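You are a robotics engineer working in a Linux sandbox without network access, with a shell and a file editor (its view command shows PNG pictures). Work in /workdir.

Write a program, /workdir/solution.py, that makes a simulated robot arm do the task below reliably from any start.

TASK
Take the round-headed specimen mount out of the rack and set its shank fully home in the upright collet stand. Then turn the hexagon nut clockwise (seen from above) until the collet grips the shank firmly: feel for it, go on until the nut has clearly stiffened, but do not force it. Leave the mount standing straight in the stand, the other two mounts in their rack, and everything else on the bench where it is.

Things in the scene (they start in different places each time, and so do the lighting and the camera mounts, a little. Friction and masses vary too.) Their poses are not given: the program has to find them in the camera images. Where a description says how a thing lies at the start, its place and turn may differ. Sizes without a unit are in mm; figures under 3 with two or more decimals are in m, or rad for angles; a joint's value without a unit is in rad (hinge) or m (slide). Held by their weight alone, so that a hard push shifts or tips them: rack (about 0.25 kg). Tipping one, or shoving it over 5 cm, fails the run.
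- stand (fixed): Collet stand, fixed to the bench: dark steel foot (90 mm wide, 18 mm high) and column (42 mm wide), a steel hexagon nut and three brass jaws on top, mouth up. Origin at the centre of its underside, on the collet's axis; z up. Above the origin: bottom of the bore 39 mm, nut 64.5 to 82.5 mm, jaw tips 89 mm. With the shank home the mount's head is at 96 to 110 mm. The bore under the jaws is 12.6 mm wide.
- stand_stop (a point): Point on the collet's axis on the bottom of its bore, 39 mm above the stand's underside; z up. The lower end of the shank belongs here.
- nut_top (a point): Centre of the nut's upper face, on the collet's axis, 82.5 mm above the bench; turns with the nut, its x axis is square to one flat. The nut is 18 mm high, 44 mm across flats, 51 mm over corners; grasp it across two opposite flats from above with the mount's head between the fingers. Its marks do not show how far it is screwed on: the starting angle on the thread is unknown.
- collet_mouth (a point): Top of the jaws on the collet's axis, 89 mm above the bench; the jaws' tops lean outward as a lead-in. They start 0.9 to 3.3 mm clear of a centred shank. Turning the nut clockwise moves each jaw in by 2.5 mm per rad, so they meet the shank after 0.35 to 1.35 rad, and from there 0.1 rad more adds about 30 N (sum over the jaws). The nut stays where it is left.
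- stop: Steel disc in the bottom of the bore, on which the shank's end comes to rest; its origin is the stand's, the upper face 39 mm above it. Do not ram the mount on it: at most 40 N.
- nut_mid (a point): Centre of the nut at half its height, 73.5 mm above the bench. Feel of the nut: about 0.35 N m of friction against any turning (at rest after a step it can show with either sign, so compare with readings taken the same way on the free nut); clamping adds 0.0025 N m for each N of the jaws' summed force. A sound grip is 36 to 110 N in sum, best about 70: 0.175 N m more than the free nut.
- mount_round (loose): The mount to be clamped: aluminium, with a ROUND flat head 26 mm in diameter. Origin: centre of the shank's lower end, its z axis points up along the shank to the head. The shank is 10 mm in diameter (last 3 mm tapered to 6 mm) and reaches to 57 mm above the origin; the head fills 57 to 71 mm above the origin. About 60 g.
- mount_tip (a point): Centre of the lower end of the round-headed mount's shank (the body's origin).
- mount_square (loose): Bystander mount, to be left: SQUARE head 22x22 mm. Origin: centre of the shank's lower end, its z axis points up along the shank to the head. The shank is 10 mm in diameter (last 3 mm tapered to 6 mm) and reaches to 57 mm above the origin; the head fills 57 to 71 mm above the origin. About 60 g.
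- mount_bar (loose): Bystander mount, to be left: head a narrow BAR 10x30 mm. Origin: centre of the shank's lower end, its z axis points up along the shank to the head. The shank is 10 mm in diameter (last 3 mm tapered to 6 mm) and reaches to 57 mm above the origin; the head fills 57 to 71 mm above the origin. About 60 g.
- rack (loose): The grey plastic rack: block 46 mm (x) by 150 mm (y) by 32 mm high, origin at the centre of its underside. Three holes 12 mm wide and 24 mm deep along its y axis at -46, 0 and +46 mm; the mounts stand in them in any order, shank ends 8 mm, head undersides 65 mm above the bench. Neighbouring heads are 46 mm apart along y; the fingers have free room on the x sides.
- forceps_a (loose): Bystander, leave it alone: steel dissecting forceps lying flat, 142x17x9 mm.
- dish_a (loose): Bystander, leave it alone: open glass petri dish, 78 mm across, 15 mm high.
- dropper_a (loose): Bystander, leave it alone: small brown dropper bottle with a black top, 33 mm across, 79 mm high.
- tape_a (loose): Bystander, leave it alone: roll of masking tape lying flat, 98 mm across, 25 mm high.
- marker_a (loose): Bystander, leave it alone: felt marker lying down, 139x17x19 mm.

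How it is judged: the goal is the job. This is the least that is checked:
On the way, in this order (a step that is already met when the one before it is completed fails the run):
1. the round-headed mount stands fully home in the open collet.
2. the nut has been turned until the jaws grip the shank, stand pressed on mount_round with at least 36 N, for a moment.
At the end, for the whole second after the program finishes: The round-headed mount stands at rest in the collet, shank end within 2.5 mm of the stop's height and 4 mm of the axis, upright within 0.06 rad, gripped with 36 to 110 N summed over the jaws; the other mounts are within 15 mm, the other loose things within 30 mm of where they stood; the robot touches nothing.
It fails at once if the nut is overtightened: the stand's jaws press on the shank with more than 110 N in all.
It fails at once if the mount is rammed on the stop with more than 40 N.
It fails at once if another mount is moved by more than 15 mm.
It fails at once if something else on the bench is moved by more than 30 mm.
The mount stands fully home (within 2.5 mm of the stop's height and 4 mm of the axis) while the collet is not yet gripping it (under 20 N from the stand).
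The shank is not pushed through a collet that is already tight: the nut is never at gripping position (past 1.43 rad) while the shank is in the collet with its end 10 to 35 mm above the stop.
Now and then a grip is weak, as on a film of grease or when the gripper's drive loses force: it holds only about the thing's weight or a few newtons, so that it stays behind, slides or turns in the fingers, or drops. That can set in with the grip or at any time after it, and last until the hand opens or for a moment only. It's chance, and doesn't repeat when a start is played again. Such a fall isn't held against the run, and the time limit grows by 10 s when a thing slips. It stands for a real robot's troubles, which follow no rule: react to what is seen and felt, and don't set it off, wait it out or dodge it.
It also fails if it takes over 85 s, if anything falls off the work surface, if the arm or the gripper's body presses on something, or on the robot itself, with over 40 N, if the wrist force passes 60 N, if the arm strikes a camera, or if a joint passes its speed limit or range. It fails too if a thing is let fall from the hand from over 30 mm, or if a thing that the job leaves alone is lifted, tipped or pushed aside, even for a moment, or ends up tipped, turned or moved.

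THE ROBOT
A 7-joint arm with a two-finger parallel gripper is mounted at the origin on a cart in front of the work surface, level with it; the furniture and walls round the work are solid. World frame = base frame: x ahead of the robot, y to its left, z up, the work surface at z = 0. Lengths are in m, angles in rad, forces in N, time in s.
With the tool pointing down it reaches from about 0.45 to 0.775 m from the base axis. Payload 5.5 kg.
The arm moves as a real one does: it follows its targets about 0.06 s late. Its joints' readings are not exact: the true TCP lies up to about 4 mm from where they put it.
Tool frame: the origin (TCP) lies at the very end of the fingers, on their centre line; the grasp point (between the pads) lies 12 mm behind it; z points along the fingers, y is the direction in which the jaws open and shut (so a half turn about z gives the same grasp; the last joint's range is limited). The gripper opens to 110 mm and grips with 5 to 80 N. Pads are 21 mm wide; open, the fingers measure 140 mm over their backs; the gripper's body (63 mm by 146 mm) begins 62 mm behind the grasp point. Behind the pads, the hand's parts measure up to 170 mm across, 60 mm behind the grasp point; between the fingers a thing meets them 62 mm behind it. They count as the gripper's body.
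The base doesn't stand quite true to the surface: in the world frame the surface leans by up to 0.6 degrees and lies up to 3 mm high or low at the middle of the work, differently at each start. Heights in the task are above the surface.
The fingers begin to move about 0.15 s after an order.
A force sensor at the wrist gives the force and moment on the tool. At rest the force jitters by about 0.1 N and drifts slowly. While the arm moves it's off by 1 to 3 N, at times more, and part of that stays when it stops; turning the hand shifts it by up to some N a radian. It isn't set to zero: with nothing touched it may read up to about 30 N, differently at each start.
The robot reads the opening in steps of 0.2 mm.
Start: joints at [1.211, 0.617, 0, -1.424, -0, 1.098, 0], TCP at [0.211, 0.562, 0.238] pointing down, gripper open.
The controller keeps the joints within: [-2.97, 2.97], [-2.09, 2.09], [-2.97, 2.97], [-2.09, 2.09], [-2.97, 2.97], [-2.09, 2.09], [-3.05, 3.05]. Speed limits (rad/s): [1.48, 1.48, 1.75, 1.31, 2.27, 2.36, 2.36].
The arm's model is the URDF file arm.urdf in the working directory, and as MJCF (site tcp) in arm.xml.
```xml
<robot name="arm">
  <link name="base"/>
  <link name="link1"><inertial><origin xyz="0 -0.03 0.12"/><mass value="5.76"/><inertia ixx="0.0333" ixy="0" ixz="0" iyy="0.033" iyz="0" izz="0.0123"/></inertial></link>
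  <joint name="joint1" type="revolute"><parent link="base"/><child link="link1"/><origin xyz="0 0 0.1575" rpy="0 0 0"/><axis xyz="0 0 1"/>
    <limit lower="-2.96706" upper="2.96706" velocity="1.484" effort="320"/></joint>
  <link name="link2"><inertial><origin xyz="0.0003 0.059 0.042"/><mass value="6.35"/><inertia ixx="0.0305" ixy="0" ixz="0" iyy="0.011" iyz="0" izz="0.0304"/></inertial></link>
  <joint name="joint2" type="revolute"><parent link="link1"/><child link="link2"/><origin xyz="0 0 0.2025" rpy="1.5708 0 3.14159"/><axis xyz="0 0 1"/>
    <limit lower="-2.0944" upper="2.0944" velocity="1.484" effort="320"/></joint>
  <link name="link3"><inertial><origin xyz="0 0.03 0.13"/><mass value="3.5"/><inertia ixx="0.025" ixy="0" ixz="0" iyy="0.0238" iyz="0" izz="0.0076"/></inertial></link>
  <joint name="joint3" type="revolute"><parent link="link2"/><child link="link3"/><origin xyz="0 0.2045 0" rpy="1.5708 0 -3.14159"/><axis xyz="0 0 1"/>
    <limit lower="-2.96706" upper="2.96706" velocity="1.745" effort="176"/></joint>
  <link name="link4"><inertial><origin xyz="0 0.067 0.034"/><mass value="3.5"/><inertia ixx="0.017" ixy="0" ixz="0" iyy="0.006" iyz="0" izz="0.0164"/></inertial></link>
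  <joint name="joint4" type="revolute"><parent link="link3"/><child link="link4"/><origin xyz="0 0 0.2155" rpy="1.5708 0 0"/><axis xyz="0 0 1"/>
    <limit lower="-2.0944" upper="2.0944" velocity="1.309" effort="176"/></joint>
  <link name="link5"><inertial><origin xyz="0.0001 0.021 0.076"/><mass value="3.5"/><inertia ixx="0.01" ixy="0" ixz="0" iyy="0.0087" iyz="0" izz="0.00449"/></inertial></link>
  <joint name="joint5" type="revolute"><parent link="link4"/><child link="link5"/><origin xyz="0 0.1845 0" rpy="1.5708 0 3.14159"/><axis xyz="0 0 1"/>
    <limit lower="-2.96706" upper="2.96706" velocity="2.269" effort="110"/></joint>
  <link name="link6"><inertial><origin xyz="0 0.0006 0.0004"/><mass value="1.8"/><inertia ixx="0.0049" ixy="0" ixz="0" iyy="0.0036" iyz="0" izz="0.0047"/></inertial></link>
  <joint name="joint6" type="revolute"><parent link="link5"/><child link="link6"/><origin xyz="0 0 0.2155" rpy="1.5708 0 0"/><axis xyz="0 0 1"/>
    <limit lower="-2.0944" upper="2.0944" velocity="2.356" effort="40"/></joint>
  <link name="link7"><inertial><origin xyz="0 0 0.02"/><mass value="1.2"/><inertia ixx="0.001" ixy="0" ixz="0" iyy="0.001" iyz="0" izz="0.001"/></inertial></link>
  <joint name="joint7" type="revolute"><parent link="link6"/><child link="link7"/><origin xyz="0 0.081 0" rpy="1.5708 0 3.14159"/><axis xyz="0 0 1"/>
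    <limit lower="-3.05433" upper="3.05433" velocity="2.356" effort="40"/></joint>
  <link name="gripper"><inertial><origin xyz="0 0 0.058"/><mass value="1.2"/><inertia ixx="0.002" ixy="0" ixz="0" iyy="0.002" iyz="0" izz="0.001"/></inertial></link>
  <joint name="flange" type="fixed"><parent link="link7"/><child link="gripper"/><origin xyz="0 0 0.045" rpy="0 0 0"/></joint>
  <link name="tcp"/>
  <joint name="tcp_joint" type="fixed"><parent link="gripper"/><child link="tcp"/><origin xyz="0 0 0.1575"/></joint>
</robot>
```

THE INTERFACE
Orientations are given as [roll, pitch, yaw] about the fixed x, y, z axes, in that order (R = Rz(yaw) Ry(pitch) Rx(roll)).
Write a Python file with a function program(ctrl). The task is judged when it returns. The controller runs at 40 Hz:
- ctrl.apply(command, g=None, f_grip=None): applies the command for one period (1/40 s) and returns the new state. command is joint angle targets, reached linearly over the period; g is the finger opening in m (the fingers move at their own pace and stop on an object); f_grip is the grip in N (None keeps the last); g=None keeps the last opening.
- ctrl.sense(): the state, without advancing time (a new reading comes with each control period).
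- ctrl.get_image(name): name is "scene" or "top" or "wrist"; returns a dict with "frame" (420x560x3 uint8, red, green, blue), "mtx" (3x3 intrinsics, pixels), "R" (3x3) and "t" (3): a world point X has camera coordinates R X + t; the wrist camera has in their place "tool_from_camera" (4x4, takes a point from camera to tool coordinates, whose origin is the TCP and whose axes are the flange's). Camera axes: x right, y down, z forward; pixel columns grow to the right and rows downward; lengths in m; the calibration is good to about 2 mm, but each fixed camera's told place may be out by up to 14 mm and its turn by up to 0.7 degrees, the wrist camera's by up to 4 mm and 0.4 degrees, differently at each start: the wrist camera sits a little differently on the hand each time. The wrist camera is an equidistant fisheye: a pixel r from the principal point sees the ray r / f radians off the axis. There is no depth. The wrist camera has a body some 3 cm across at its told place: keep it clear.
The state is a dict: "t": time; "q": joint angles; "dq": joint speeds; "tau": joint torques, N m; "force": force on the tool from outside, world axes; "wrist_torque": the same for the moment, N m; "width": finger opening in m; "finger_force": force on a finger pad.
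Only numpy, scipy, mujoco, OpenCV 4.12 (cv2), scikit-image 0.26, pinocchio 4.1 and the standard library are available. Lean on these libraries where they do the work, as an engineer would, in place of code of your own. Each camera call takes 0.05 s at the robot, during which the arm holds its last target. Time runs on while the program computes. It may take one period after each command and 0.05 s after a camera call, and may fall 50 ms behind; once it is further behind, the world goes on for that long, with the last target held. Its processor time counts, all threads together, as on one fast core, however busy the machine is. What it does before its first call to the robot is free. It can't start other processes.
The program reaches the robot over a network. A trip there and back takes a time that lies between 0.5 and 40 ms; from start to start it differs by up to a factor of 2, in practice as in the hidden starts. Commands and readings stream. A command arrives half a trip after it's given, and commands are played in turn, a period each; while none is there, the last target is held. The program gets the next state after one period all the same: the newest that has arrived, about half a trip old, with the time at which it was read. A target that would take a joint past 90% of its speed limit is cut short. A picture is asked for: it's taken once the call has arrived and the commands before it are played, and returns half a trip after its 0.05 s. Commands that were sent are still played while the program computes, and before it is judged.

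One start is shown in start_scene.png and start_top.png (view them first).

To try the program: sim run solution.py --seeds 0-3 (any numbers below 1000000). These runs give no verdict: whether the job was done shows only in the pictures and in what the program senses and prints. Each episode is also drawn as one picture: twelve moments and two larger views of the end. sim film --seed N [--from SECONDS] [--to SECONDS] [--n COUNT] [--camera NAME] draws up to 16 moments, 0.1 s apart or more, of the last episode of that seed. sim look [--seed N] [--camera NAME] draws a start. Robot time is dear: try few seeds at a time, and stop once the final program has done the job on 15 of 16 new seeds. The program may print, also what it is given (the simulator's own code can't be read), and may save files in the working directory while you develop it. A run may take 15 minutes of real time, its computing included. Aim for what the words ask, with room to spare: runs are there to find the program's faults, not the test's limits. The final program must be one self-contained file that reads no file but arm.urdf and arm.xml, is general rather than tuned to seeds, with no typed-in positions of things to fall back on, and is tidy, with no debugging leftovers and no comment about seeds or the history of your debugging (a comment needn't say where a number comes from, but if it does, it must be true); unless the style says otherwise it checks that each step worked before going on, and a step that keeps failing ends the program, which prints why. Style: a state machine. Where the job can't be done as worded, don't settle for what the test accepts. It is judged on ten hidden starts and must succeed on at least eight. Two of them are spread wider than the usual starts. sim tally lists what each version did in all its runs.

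View /workdir/start_scene.png

View /workdir/start_top.png

```bash
cd /workdir; ls -la; cat arm.xml; sim --help; nproc; python -V
```

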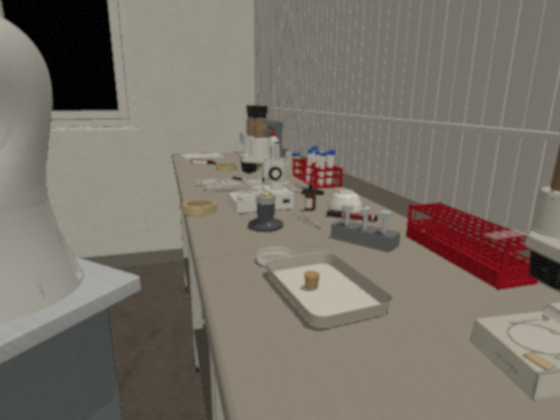

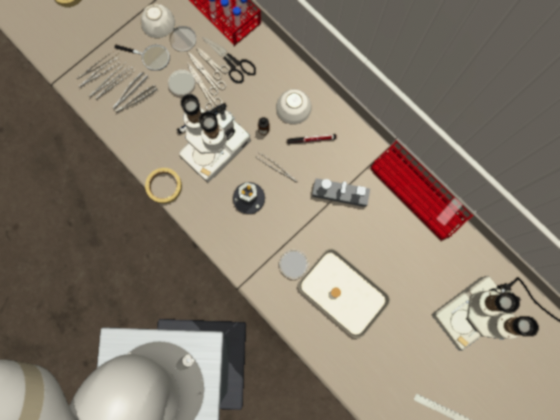

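```text
total 552
drwxr-xr-x  3 agent agent   4096 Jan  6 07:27 .
drwxr-xr-x 23 root  root    4096 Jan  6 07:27 ..
-rw-r--r--  1 agent agent   3287 Jan  1  1970 arm.urdf
-rw-r--r--  1 agent agent   2241 Jan  1  1970 arm.xml
drwxr-xr-x  2 agent agent   4096 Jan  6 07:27 pics
-rw-r--r--  1 agent agent 288973 Jan  1  1970 start_scene.png
-rw-r--r--  1 agent agent 253448 Jan  1  1970 start_top.png
<mujoco model="arm">
  <compiler angle="radian" eulerseq="XYZ"/>
  <worldbody>
    <body name="link1" pos="0 0 0.1575" euler="0 0 0">
      <joint name="joint1" axis="0 0 1" range="-2.96706 2.96706" armature="6.61"/>
      <inertial pos="0 -0.03 0.12" mass="5.76" fullinertia="0.0333 0.033 0.0123 0 0 0"/>
      <body name="link2" pos="0 0 0.2025" euler="1.5708 0 3.14159">
        <joint name="joint2" axis="0 0 1" range="-2.0944 2.0944" armature="6.61"/>
        <inertial pos="0.0003 0.059 0.042" mass="6.35" fullinertia="0.0305 0.011 0.0304 0 0 0"/>
        <body name="link3" pos="0 0.2045 0" euler="1.5708 0 -3.14159">
          <joint name="joint3" axis="0 0 1" range="-2.96706 2.96706" armature="3.13"/>
          <inertial pos="0 0.03 0.13" mass="3.5" fullinertia="0.025 0.0238 0.0076 0 0 0"/>
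          <body name="link4" pos="0 0 0.2155" euler="1.5708 0 0">
            <joint name="joint4" axis="0 0 1" range="-2.0944 2.0944" armature="3.13"/>
            <inertial pos="0 0.067 0.034" mass="3.5" fullinertia="0.017 0.006 0.0164 0 0 0"/>
            <body name="link5" pos="0 0.1845 0" euler="1.5708 0 3.14159">
              <joint name="joint5" axis="0 0 1" range="-2.96706 2.96706" armature="1.76"/>
              <inertial pos="0.0001 0.021 0.076" mass="3.5" fullinertia="0.01 0.0087 0.00449 0 0 0"/>
              <body name="link6" pos="0 0 0.2155" euler="1.5708 0 0">
                <joint name="joint6" axis="0 0 1" range="-2.0944 2.0944" armature="0.514"/>
                <inertial pos="0 0.0006 0.0004" mass="1.8" fullinertia="0.0049 0.0036 0.0047 0 0 0"/>
                <body name="link7" pos="0 0.081 0" euler="1.5708 0 3.14159">
                  <joint name="joint7" axis="0 0 1" range="-3.05433 3.05433" armature="0.504"/>
                  <inertial pos="0 0 0.02" mass="1.2" fullinertia="0.001 0.001 0.001 0 0 0"/>
                  <body name="gripper" pos="0 0 0.045" euler="0 0 0">
                    <inertial pos="0 0 0.058" mass="1.2" diaginertia="0.002 0.002 0.001"/>
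                    <site name="tcp" pos="0 0 0.1575"/>
                  </body>
                </body>
              </body>
            </body>
          </body>
        </body>
      </body>
    </body>
  </worldbody>
</mujoco>usage: sim [-h] {run,look,film,tally} ...

positional arguments:
  {run,look,film,tally}

options:
  -h, --help            show this help message and exit
4
Python 3.13.15
```

```bash
cd /workdir; sim run --help; sim look --help; sim film --help; sim tally --help; sim look --seed 1; sim look --seed 1 --camera wrist; ls pics
```

```text
usage: sim run [-h] [--seeds SEEDS] [--film] program

positional arguments:
  program

options:
  -h, --help     show this help message and exit
  --seeds SEEDS
  --film
usage: sim look [-h] [--seed SEED] [--camera CAMERA]

options:
  -h, --help       show this help message and exit
  --seed SEED
  --camera CAMERA
usage: sim film [-h] [--seed SEED] [--from START] [--to STOP] [--n N]
                [--camera CAMERA]

options:
  -h, --help       show this help message and exit
  --seed SEED
  --from START
  --to STOP
  --n N
  --camera CAMERA
usage: sim tally [-h] [program]

positional arguments:
  program

options:
  -h, --help  show this help message and exit
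picture: /workdir/pics/look_1.png
picture: /workdir/pics/look_2.png
look_1.png
look_2.png
```

View /workdir/pics/look_1.png

View /workdir/pics/look_2.png

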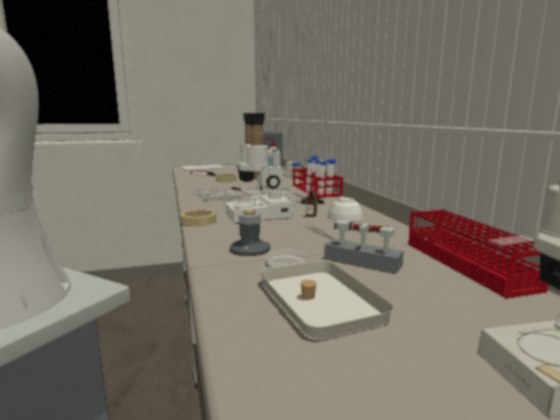

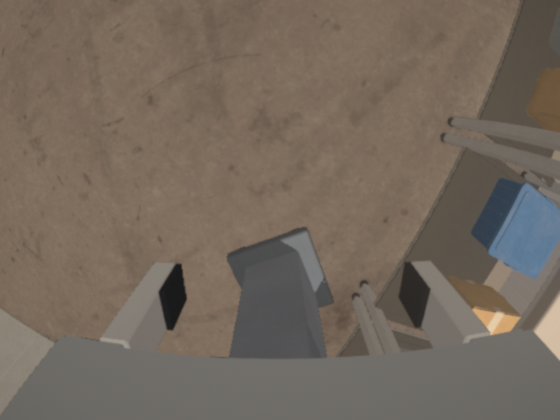

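```bash
cd /workdir; mkdir -p dev data; cat > dev/probe0.py <<'E'
import numpy as np, pickle, time
def program(ctrl):
    np.set_printoptions(precision=4,suppress=True)
    s=ctrl.sense(); print(s)
    d={}
    for n in ("scene","top","wrist"):
        im=ctrl.get_image(n); d[n]=im
        print(n,{k:v for k,v in im.items() if k!='frame'})
    pickle.dump(d,open('data/p0_%d.pkl'%int(abs(s['force'][0])*1000),'wb'))
E
sim run dev/probe0.py --seeds 0-1; for s in 2 3 4 5 6 7 8 9 10 11 12 13; do sim look --seed $s --camera top; done; ls data
```

```text
seed 0: ran (1.47 s)
  peaks (forces smoothed over 0.04 s; joint_speed as a share of its limit): {'wrist_N': 0.03, 'joint_speed': 0.0}
  printed:
    {'t': 0.0, 'q': array([ 1.211 ,  0.6173,  0.    , -1.4244,  0.    ,  1.0983,  0.    ]), 'dq': array([-0.0007, -0.0002, -0.0008,  0.0001,  0.0005,  0.0014,  0.0002]), 'tau': array([ -0.1473, -60.4192,  -0.6189,  24.559 ,  -0.6403,   0.0372,
             0.008 ]), 'force': array([  5.9413,  11.3754, -19.051 ]), 'wrist_torque': array([ 0.4978, -0.058 ,  0.1183]), 'finger_force': 0.0, 'width': 0.11058000000000001}
    scene {'mtx': array([[390.1065,   0.    , 278.0625],
           [  0.    , 390.1065, 210.04  ],
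           [  0.    ,   0.    ,   1.    ]]), 'R': array([[ 0.4793, -0.8766, -0.0425],
           [-0.2249, -0.0758, -0.9714],
           [ 0.8484,  0.4752, -0.2335]]), 't': array([-0.483 ,  0.1638,  0.6584])}
    top {'mtx': array([[518.931 ,   0.    , 270.763 ],
           [  0.    , 518.931 , 209.2648],
           [  0.    ,   0.    ,   1.    ]]), 'R': array([[-0.0102, -0.9999, -0.0051],
           [-0.9792,  0.011 , -0.2028],
           [ 0.2029,  0.003 , -0.9792]]), 't': array([-0.2607,  0.4979,  1.3008])}
    wrist {'mtx': array([[325.1923,   0.    , 282.0592],
           [  0.    , 325.1923, 210.3245],
           [  0.    ,   0.    ,   1.    ]]), 'tool_from_camera': array([[ 0.0001,  0.9495,  0.3139, -0.0805],
           [-1.    , -0.0002,  0.0008,  0.0088],
           [ 0.0008, -0.3139,  0.9495, -0.1379],
           [ 0.    ,  0.    ,  0.    ,  1.    ]])}
seed 1: ran (1.47 s)
  peaks (forces smoothed over 0.04 s; joint_speed as a share of its limit): {'wrist_N': 0.04, 'joint_speed': 0.0}
  printed:
    {'t': 0.0, 'q': array([ 1.211 ,  0.6173,  0.    , -1.4244,  0.    ,  1.0983, -0.    ]), 'dq': array([-0.0005,  0.0002,  0.0005,  0.0009,  0.0005,  0.0006,  0.0002]), 'tau': array([ -0.4738, -60.1195,  -0.7679,  24.7082,  -0.6517,   0.0112,
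             0.0079]), 'force': array([  1.6819, -10.8757,  -4.9134]), 'wrist_torque': array([ 0.015 , -0.0676,  0.1348]), 'finger_force': 0.0, 'width': 0.11058000000000001}
    scene {'mtx': array([[390.1065,   0.    , 278.0625],
           [  0.    , 390.1065, 210.04  ],
           [  0.    ,   0.    ,   1.    ]]), 'R': array([[ 0.4888, -0.8723, -0.0103],
           [-0.2176, -0.1105, -0.9698],
           [ 0.8448,  0.4763, -0.2438]]), 't': array([-0.4777,  0.1485,  0.6321])}
    top {'mtx': array([[518.931 ,   0.    , 270.763 ],
           [  0.    , 518.931 , 209.2648],
           [  0.    ,   0.    ,   1.    ]]), 'R': array([[-0.0187, -0.9998, -0.0012],
           [-0.985 ,  0.0187, -0.1716],
           [ 0.1716, -0.002 , -0.9852]]), 't': array([-0.2634,  0.4572,  1.3029])}
    wrist {'mtx': array([[325.1923,   0.    , 282.0592],
           [  0.    , 325.1923, 210.3245],
           [  0.    ,   0.    ,   1.    ]]), 'tool_from_camera': array([[ 0.0001,  0.9495,  0.3139, -0.0805],
           [-1.    , -0.0002,  0.0008,  0.0088],
           [ 0.0008, -0.3139,  0.9495, -0.1379],
           [ 0.    ,  0.    ,  0.    ,  1.    ]])}
2 run
picture: /workdir/pics/look_3.png
picture: /workdir/pics/look_4.png
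picture: /workdir/pics/look_5.png
picture: /workdir/pics/look_6.png
picture: /workdir/pics/look_7.png
picture: /workdir/pics/look_8.png
picture: /workdir/pics/look_9.png
picture: /workdir/pics/look_10.png
picture: /workdir/pics/look_11.png
picture: /workdir/pics/look_12.png
picture: /workdir/pics/look_13.png
picture: /workdir/pics/look_14.png
p0_1681.pkl
p0_5941.pkl
```

```bash
cd /workdir; python -c "
import cv2,numpy as np
ims=[cv2.imread(f'pics/look_{i}.png') for i in range(3,15)]
print(ims[0].shape)
ims=[cv2.resize(i[60:350,120:440],None,fx=1.5,fy=1.5,interpolation=cv2.INTER_CUBIC) for i in ims]
cv2.imwrite('pics/m.png',np.vstack([np.hstack(ims[i*4:i*4+4]) for i in range(3)]))
"
```

View /workdir/pics/m.png

```text
(420, 560, 3)
```

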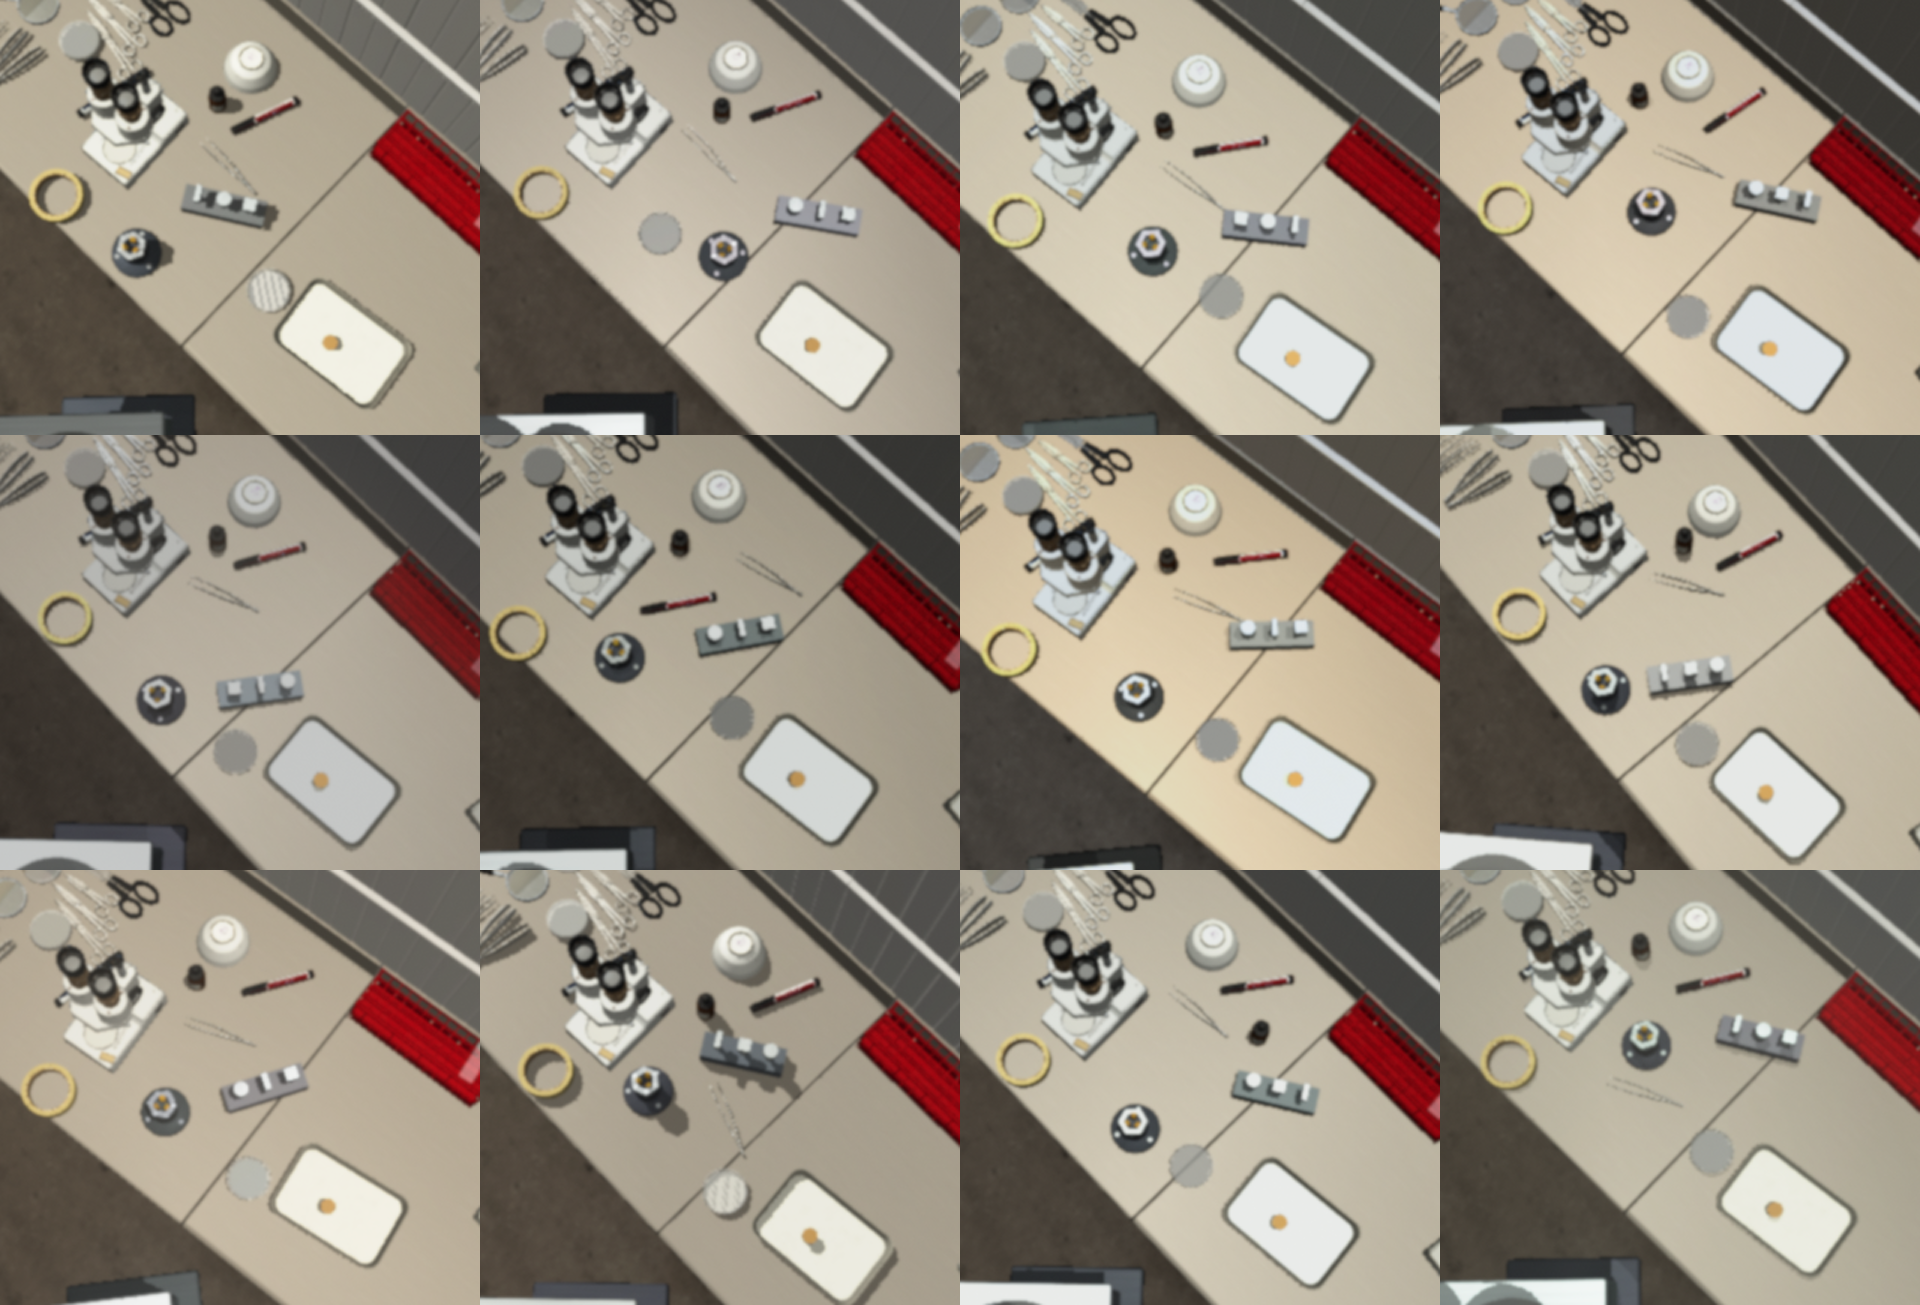

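```bash
cd /workdir; cat > dev/geo.py <<'E'
import pickle,numpy as np,cv2
np.set_printoptions(precision=3,suppress=True)
d=pickle.load(open('data/p0_5941.pkl','rb'))
def ray(c,u):
    c=d[c]; return -c['R'].T@c['t'], c['R'].T@np.linalg.solve(c['mtx'],[*u,1])
def on(c,u,z):
    o,r=ray(c,u); return o+r*(z-o[2])/r[2]
def tri(u,v):
    o,r=ray('top',u);p,s=ray('scene',v)
    a=np.linalg.lstsq(np.c_[r,-s],p-o,rcond=None)[0]; return o+a[0]*r,p+a[1]*s
print(ray('top',(0,0))[0],ray('scene',(0,0))[0])
print('stand',on('top',(249,198),0.018),'rack',on('top',(341,193),.032))
for u in [(181,153),(208,180),(250,141)]: print('mbase',on('top',u,0.03))
print('eye',tri((210,123),(261,107)),tri((190,105),(251,107)))
print('wall',on('top',(395,143),0),on('top',(260,20),0))
print('redrack',on('top',(372,166),0.05))
cv2.imwrite('pics/a.png',np.hstack([cv2.resize(d['scene']['frame'][80:260,180:420,::-1],None,fx=4,fy=4,interpolation=cv2.INTER_CUBIC),cv2.resize(d['top']['frame'][60:240,150:390,::-1],None,fx=4,fy=4,interpolation=cv2.INTER_CUBIC)]))
E
python dev/geo.py
```

View /workdir/pics/a.png

```text
[ 0.221 -0.27   1.373] [-0.29  -0.724  0.292]
stand [ 0.533 -0.208  0.018] rack [ 0.541 -0.453  0.032]
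mbase [ 0.658 -0.025  0.03 ]
mbase [ 0.581 -0.099  0.03 ]
mbase [ 0.689 -0.211  0.03 ]
eye (array([ 0.631, -0.138,  0.316]), array([ 0.645, -0.161,  0.319])) (array([ 0.672, -0.094,  0.32 ]), array([ 0.68 , -0.107,  0.321]))
wall [ 0.689 -0.612  0.   ] [ 1.071 -0.24   0.   ]
redrack [ 0.609 -0.535  0.05 ]
```

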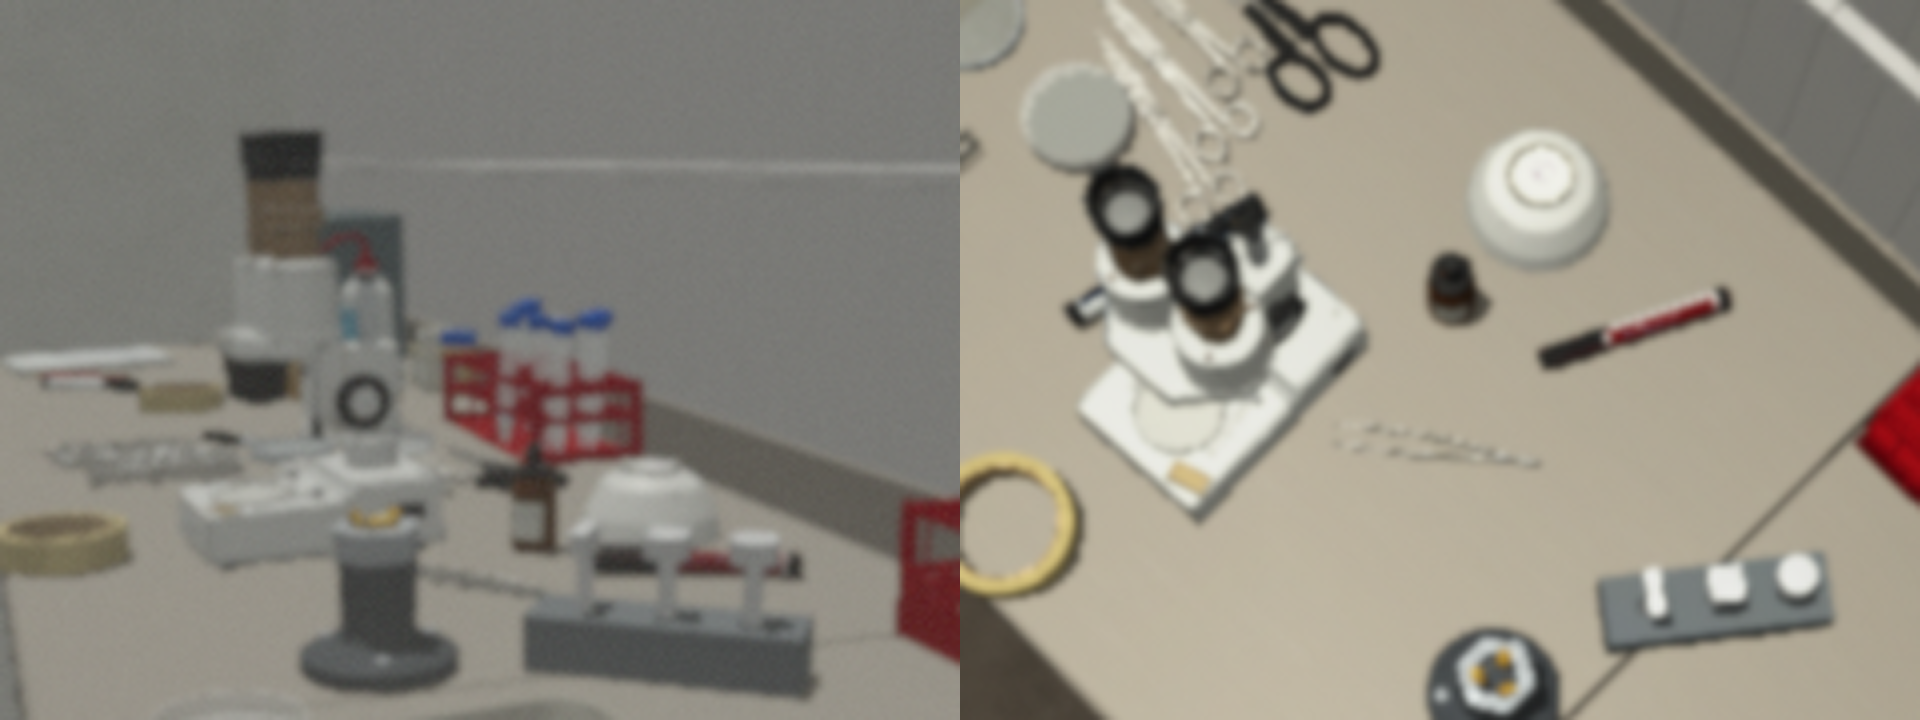

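```bash
cd /workdir; cat > dev/coarse.py <<'E'
import numpy as np, cv2, pickle, glob, time
CELL=0.003
def project(shot,X):
    c=X@shot['R'].T+shot['t']; u=c@shot['mtx'].T
    return u[...,:2]/u[...,2:]
def plan_view(shot,xs,ys,z):
    X=np.stack([*np.meshgrid(xs,ys,indexing='ij'),np.full((len(xs),len(ys)),z)],-1)
    u=project(shot,X).astype(np.float32)
    return cv2.remap(shot['frame'],u[...,0],u[...,1],cv2.INTER_LINEAR).astype(np.float32)
def coarse(shot):
    xs=np.arange(0.2,0.9,CELL); ys=np.arange(-0.85,0.25,CELL)
    X,Y=np.meshgrid(xs,ys,indexing='ij'); rr=np.hypot(X,Y); ok=(rr>0.40)&(rr<0.83)
    def layers(z):
        im=np.log(plan_view(shot,xs,ys,z)+8); return im.mean(2), im[...,0]-im[...,2]
    k=np.arange(-32,33)*CELL; A,B=np.meshgrid(k,k,indexing='ij'); r=np.hypot(A,B)
    def mean(im,m): return cv2.filter2D(im,-1,(m/m.sum()).astype(np.float32))
    def sd(im,m): return np.sqrt(np.maximum(mean(im*im,m)-mean(im,m)**2,0))
    Lf,Wf=layers(0.018); Ln,Wn=layers(0.0825)
    foot=mean(Lf,(r>.034)&(r<.042)); out=mean(Lf,(r>.05)&(r<.06))
    nut=mean(Ln,(r>.016)&(r<.022)); 
    # shift of nut handled approx
    eye=-shot['R'].T@shot['t']
    s=(eye[2]-0.018)/(eye[2]-0.0825)
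    score=np.minimum(out-foot,nut-foot)+ (mean(Wn,r<.012)-mean(Wn,(r>.016)&(r<.04)))-sd(Lf,(r>.034)&(r<.042))
    score[~ok]=-9
    i=np.unravel_index(score.argmax(),score.shape); stand=np.array([X[i],Y[i]])
    s2=score[np.hypot(X-X[i],Y-Y[i])>.05].max()
    Lr,Wr=layers(0.032); Lh,Wh=layers(0.071)
    best=[]
    for a in np.arange(-np.pi/2,np.pi/2,np.pi/30):
        u=A*np.cos(a)+B*np.sin(a); v=-A*np.sin(a)+B*np.cos(a)
        heads=[(np.hypot(u,v-p)<.006) for p in(-.046,0,.046)]
        near=np.minimum.reduce([np.hypot(u,v-p) for p in(-.046,0,.046)])
        block=(abs(u)<.021)&(abs(v)<.073); body=block&(near>.02)
        rim=(abs(u)<.036)&(abs(v)<.088)&~((abs(u)<.027)&(abs(v)<.079))
        bl=mean(Lr,body)
        h=np.minimum.reduce([mean(Lh,m) for m in heads])-bl
        sc=np.minimum(h,.4)+np.clip(mean(Lr,rim)-bl,-1,.3)+3*np.minimum(mean(Wr,rim)-mean(Wr,block),.2)-3*sd(Wr,block)-sd(Lr,body)
        sc[~ok]=-9; j=np.unravel_index(sc.argmax(),sc.shape); best.append((sc[j],X[j],Y[j],a))
    best.sort(reverse=True); b=best[0]
    o=[c[0] for c in best if np.hypot(c[1]-b[1],c[2]-b[2])>.03]
    return stand,np.array(b[1:]),(score[i],s2,b[0],max(o) if o else -9)
if __name__=='__main__':
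    np.set_printoptions(precision=3,suppress=True)
    d=pickle.load(open('data/p0_5941.pkl','rb'))['top']; out=[]
    for i in range(3,15):
        s=dict(d,frame=cv2.imread(f'pics/look_{i}.png')[...,::-1].copy())
        t=time.process_time(); r=coarse(s); print(r[0],r[1],np.array(r[2]),time.process_time()-t)
E
python dev/coarse.py
python - <<'E'
import mujoco,numpy as np
np.set_printoptions(precision=3,suppress=True)
m=mujoco.MjModel.from_xml_path('/workdir/arm.xml');d=mujoco.MjData(m);d.qpos[:]=[1.211, 0.617, 0, -1.424, -0, 1.098, 0];mujoco.mj_forward(m,d);print(d.site_xpos,d.site_xmat.reshape(3,3))
E
```

```text
[ 0.455 -0.106] [ 0.533 -0.262 -0.209] [0.59  0.498 0.85  0.36 ] 2.6678926460000003
[ 0.446 -0.295] [ 0.512 -0.463 -0.209] [0.874 0.476 0.708 0.341] 3.026342891
[ 0.458 -0.205] [ 0.491 -0.406 -0.105] [0.739 0.562 0.955 0.33 ] 2.7610264319999995
[ 0.278 -0.433] [ 0.539 -0.463 -0.209] [0.608 0.565 0.819 0.381] 2.828482616999999
[ 0.431 -0.148] [ 0.443 -0.325  0.105] [0.576 0.456 0.738 0.216] 3.5023622089999993
[ 0.509 -0.112] [ 0.542 -0.328  0.209] [0.585 0.571 0.959 0.34 ] 2.6916040700000003
[ 0.287 -0.442] [ 0.539 -0.418 -0.   ] [0.633 0.625 0.748 0.461] 2.6119232849999996
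[ 0.452 -0.157] [ 0.47  -0.307  0.105] [0.786 0.512 0.446 0.305] 2.965137233
[ 0.473 -0.157] [ 0.512 -0.334  0.314] [0.647 0.436 0.808 0.369] 3.092431363000003
[ 0.251 -0.433] [ 0.569 -0.331 -0.209] [0.448 0.447 0.828 0.379] 3.2138694140000013
[ 0.443 -0.175] [ 0.5   -0.424 -0.209] [0.779 0.513 0.919 0.334] 2.646983615
[ 0.593 -0.229] [ 0.599 -0.433 -0.314] [0.476 0.421 0.751 0.292] 3.3287212369999963
[[0.211 0.562 0.238]] [[-0.352 -0.936  0.001]
 [-0.936  0.352  0.002]
 [-0.003  0.    -1.   ]]
```

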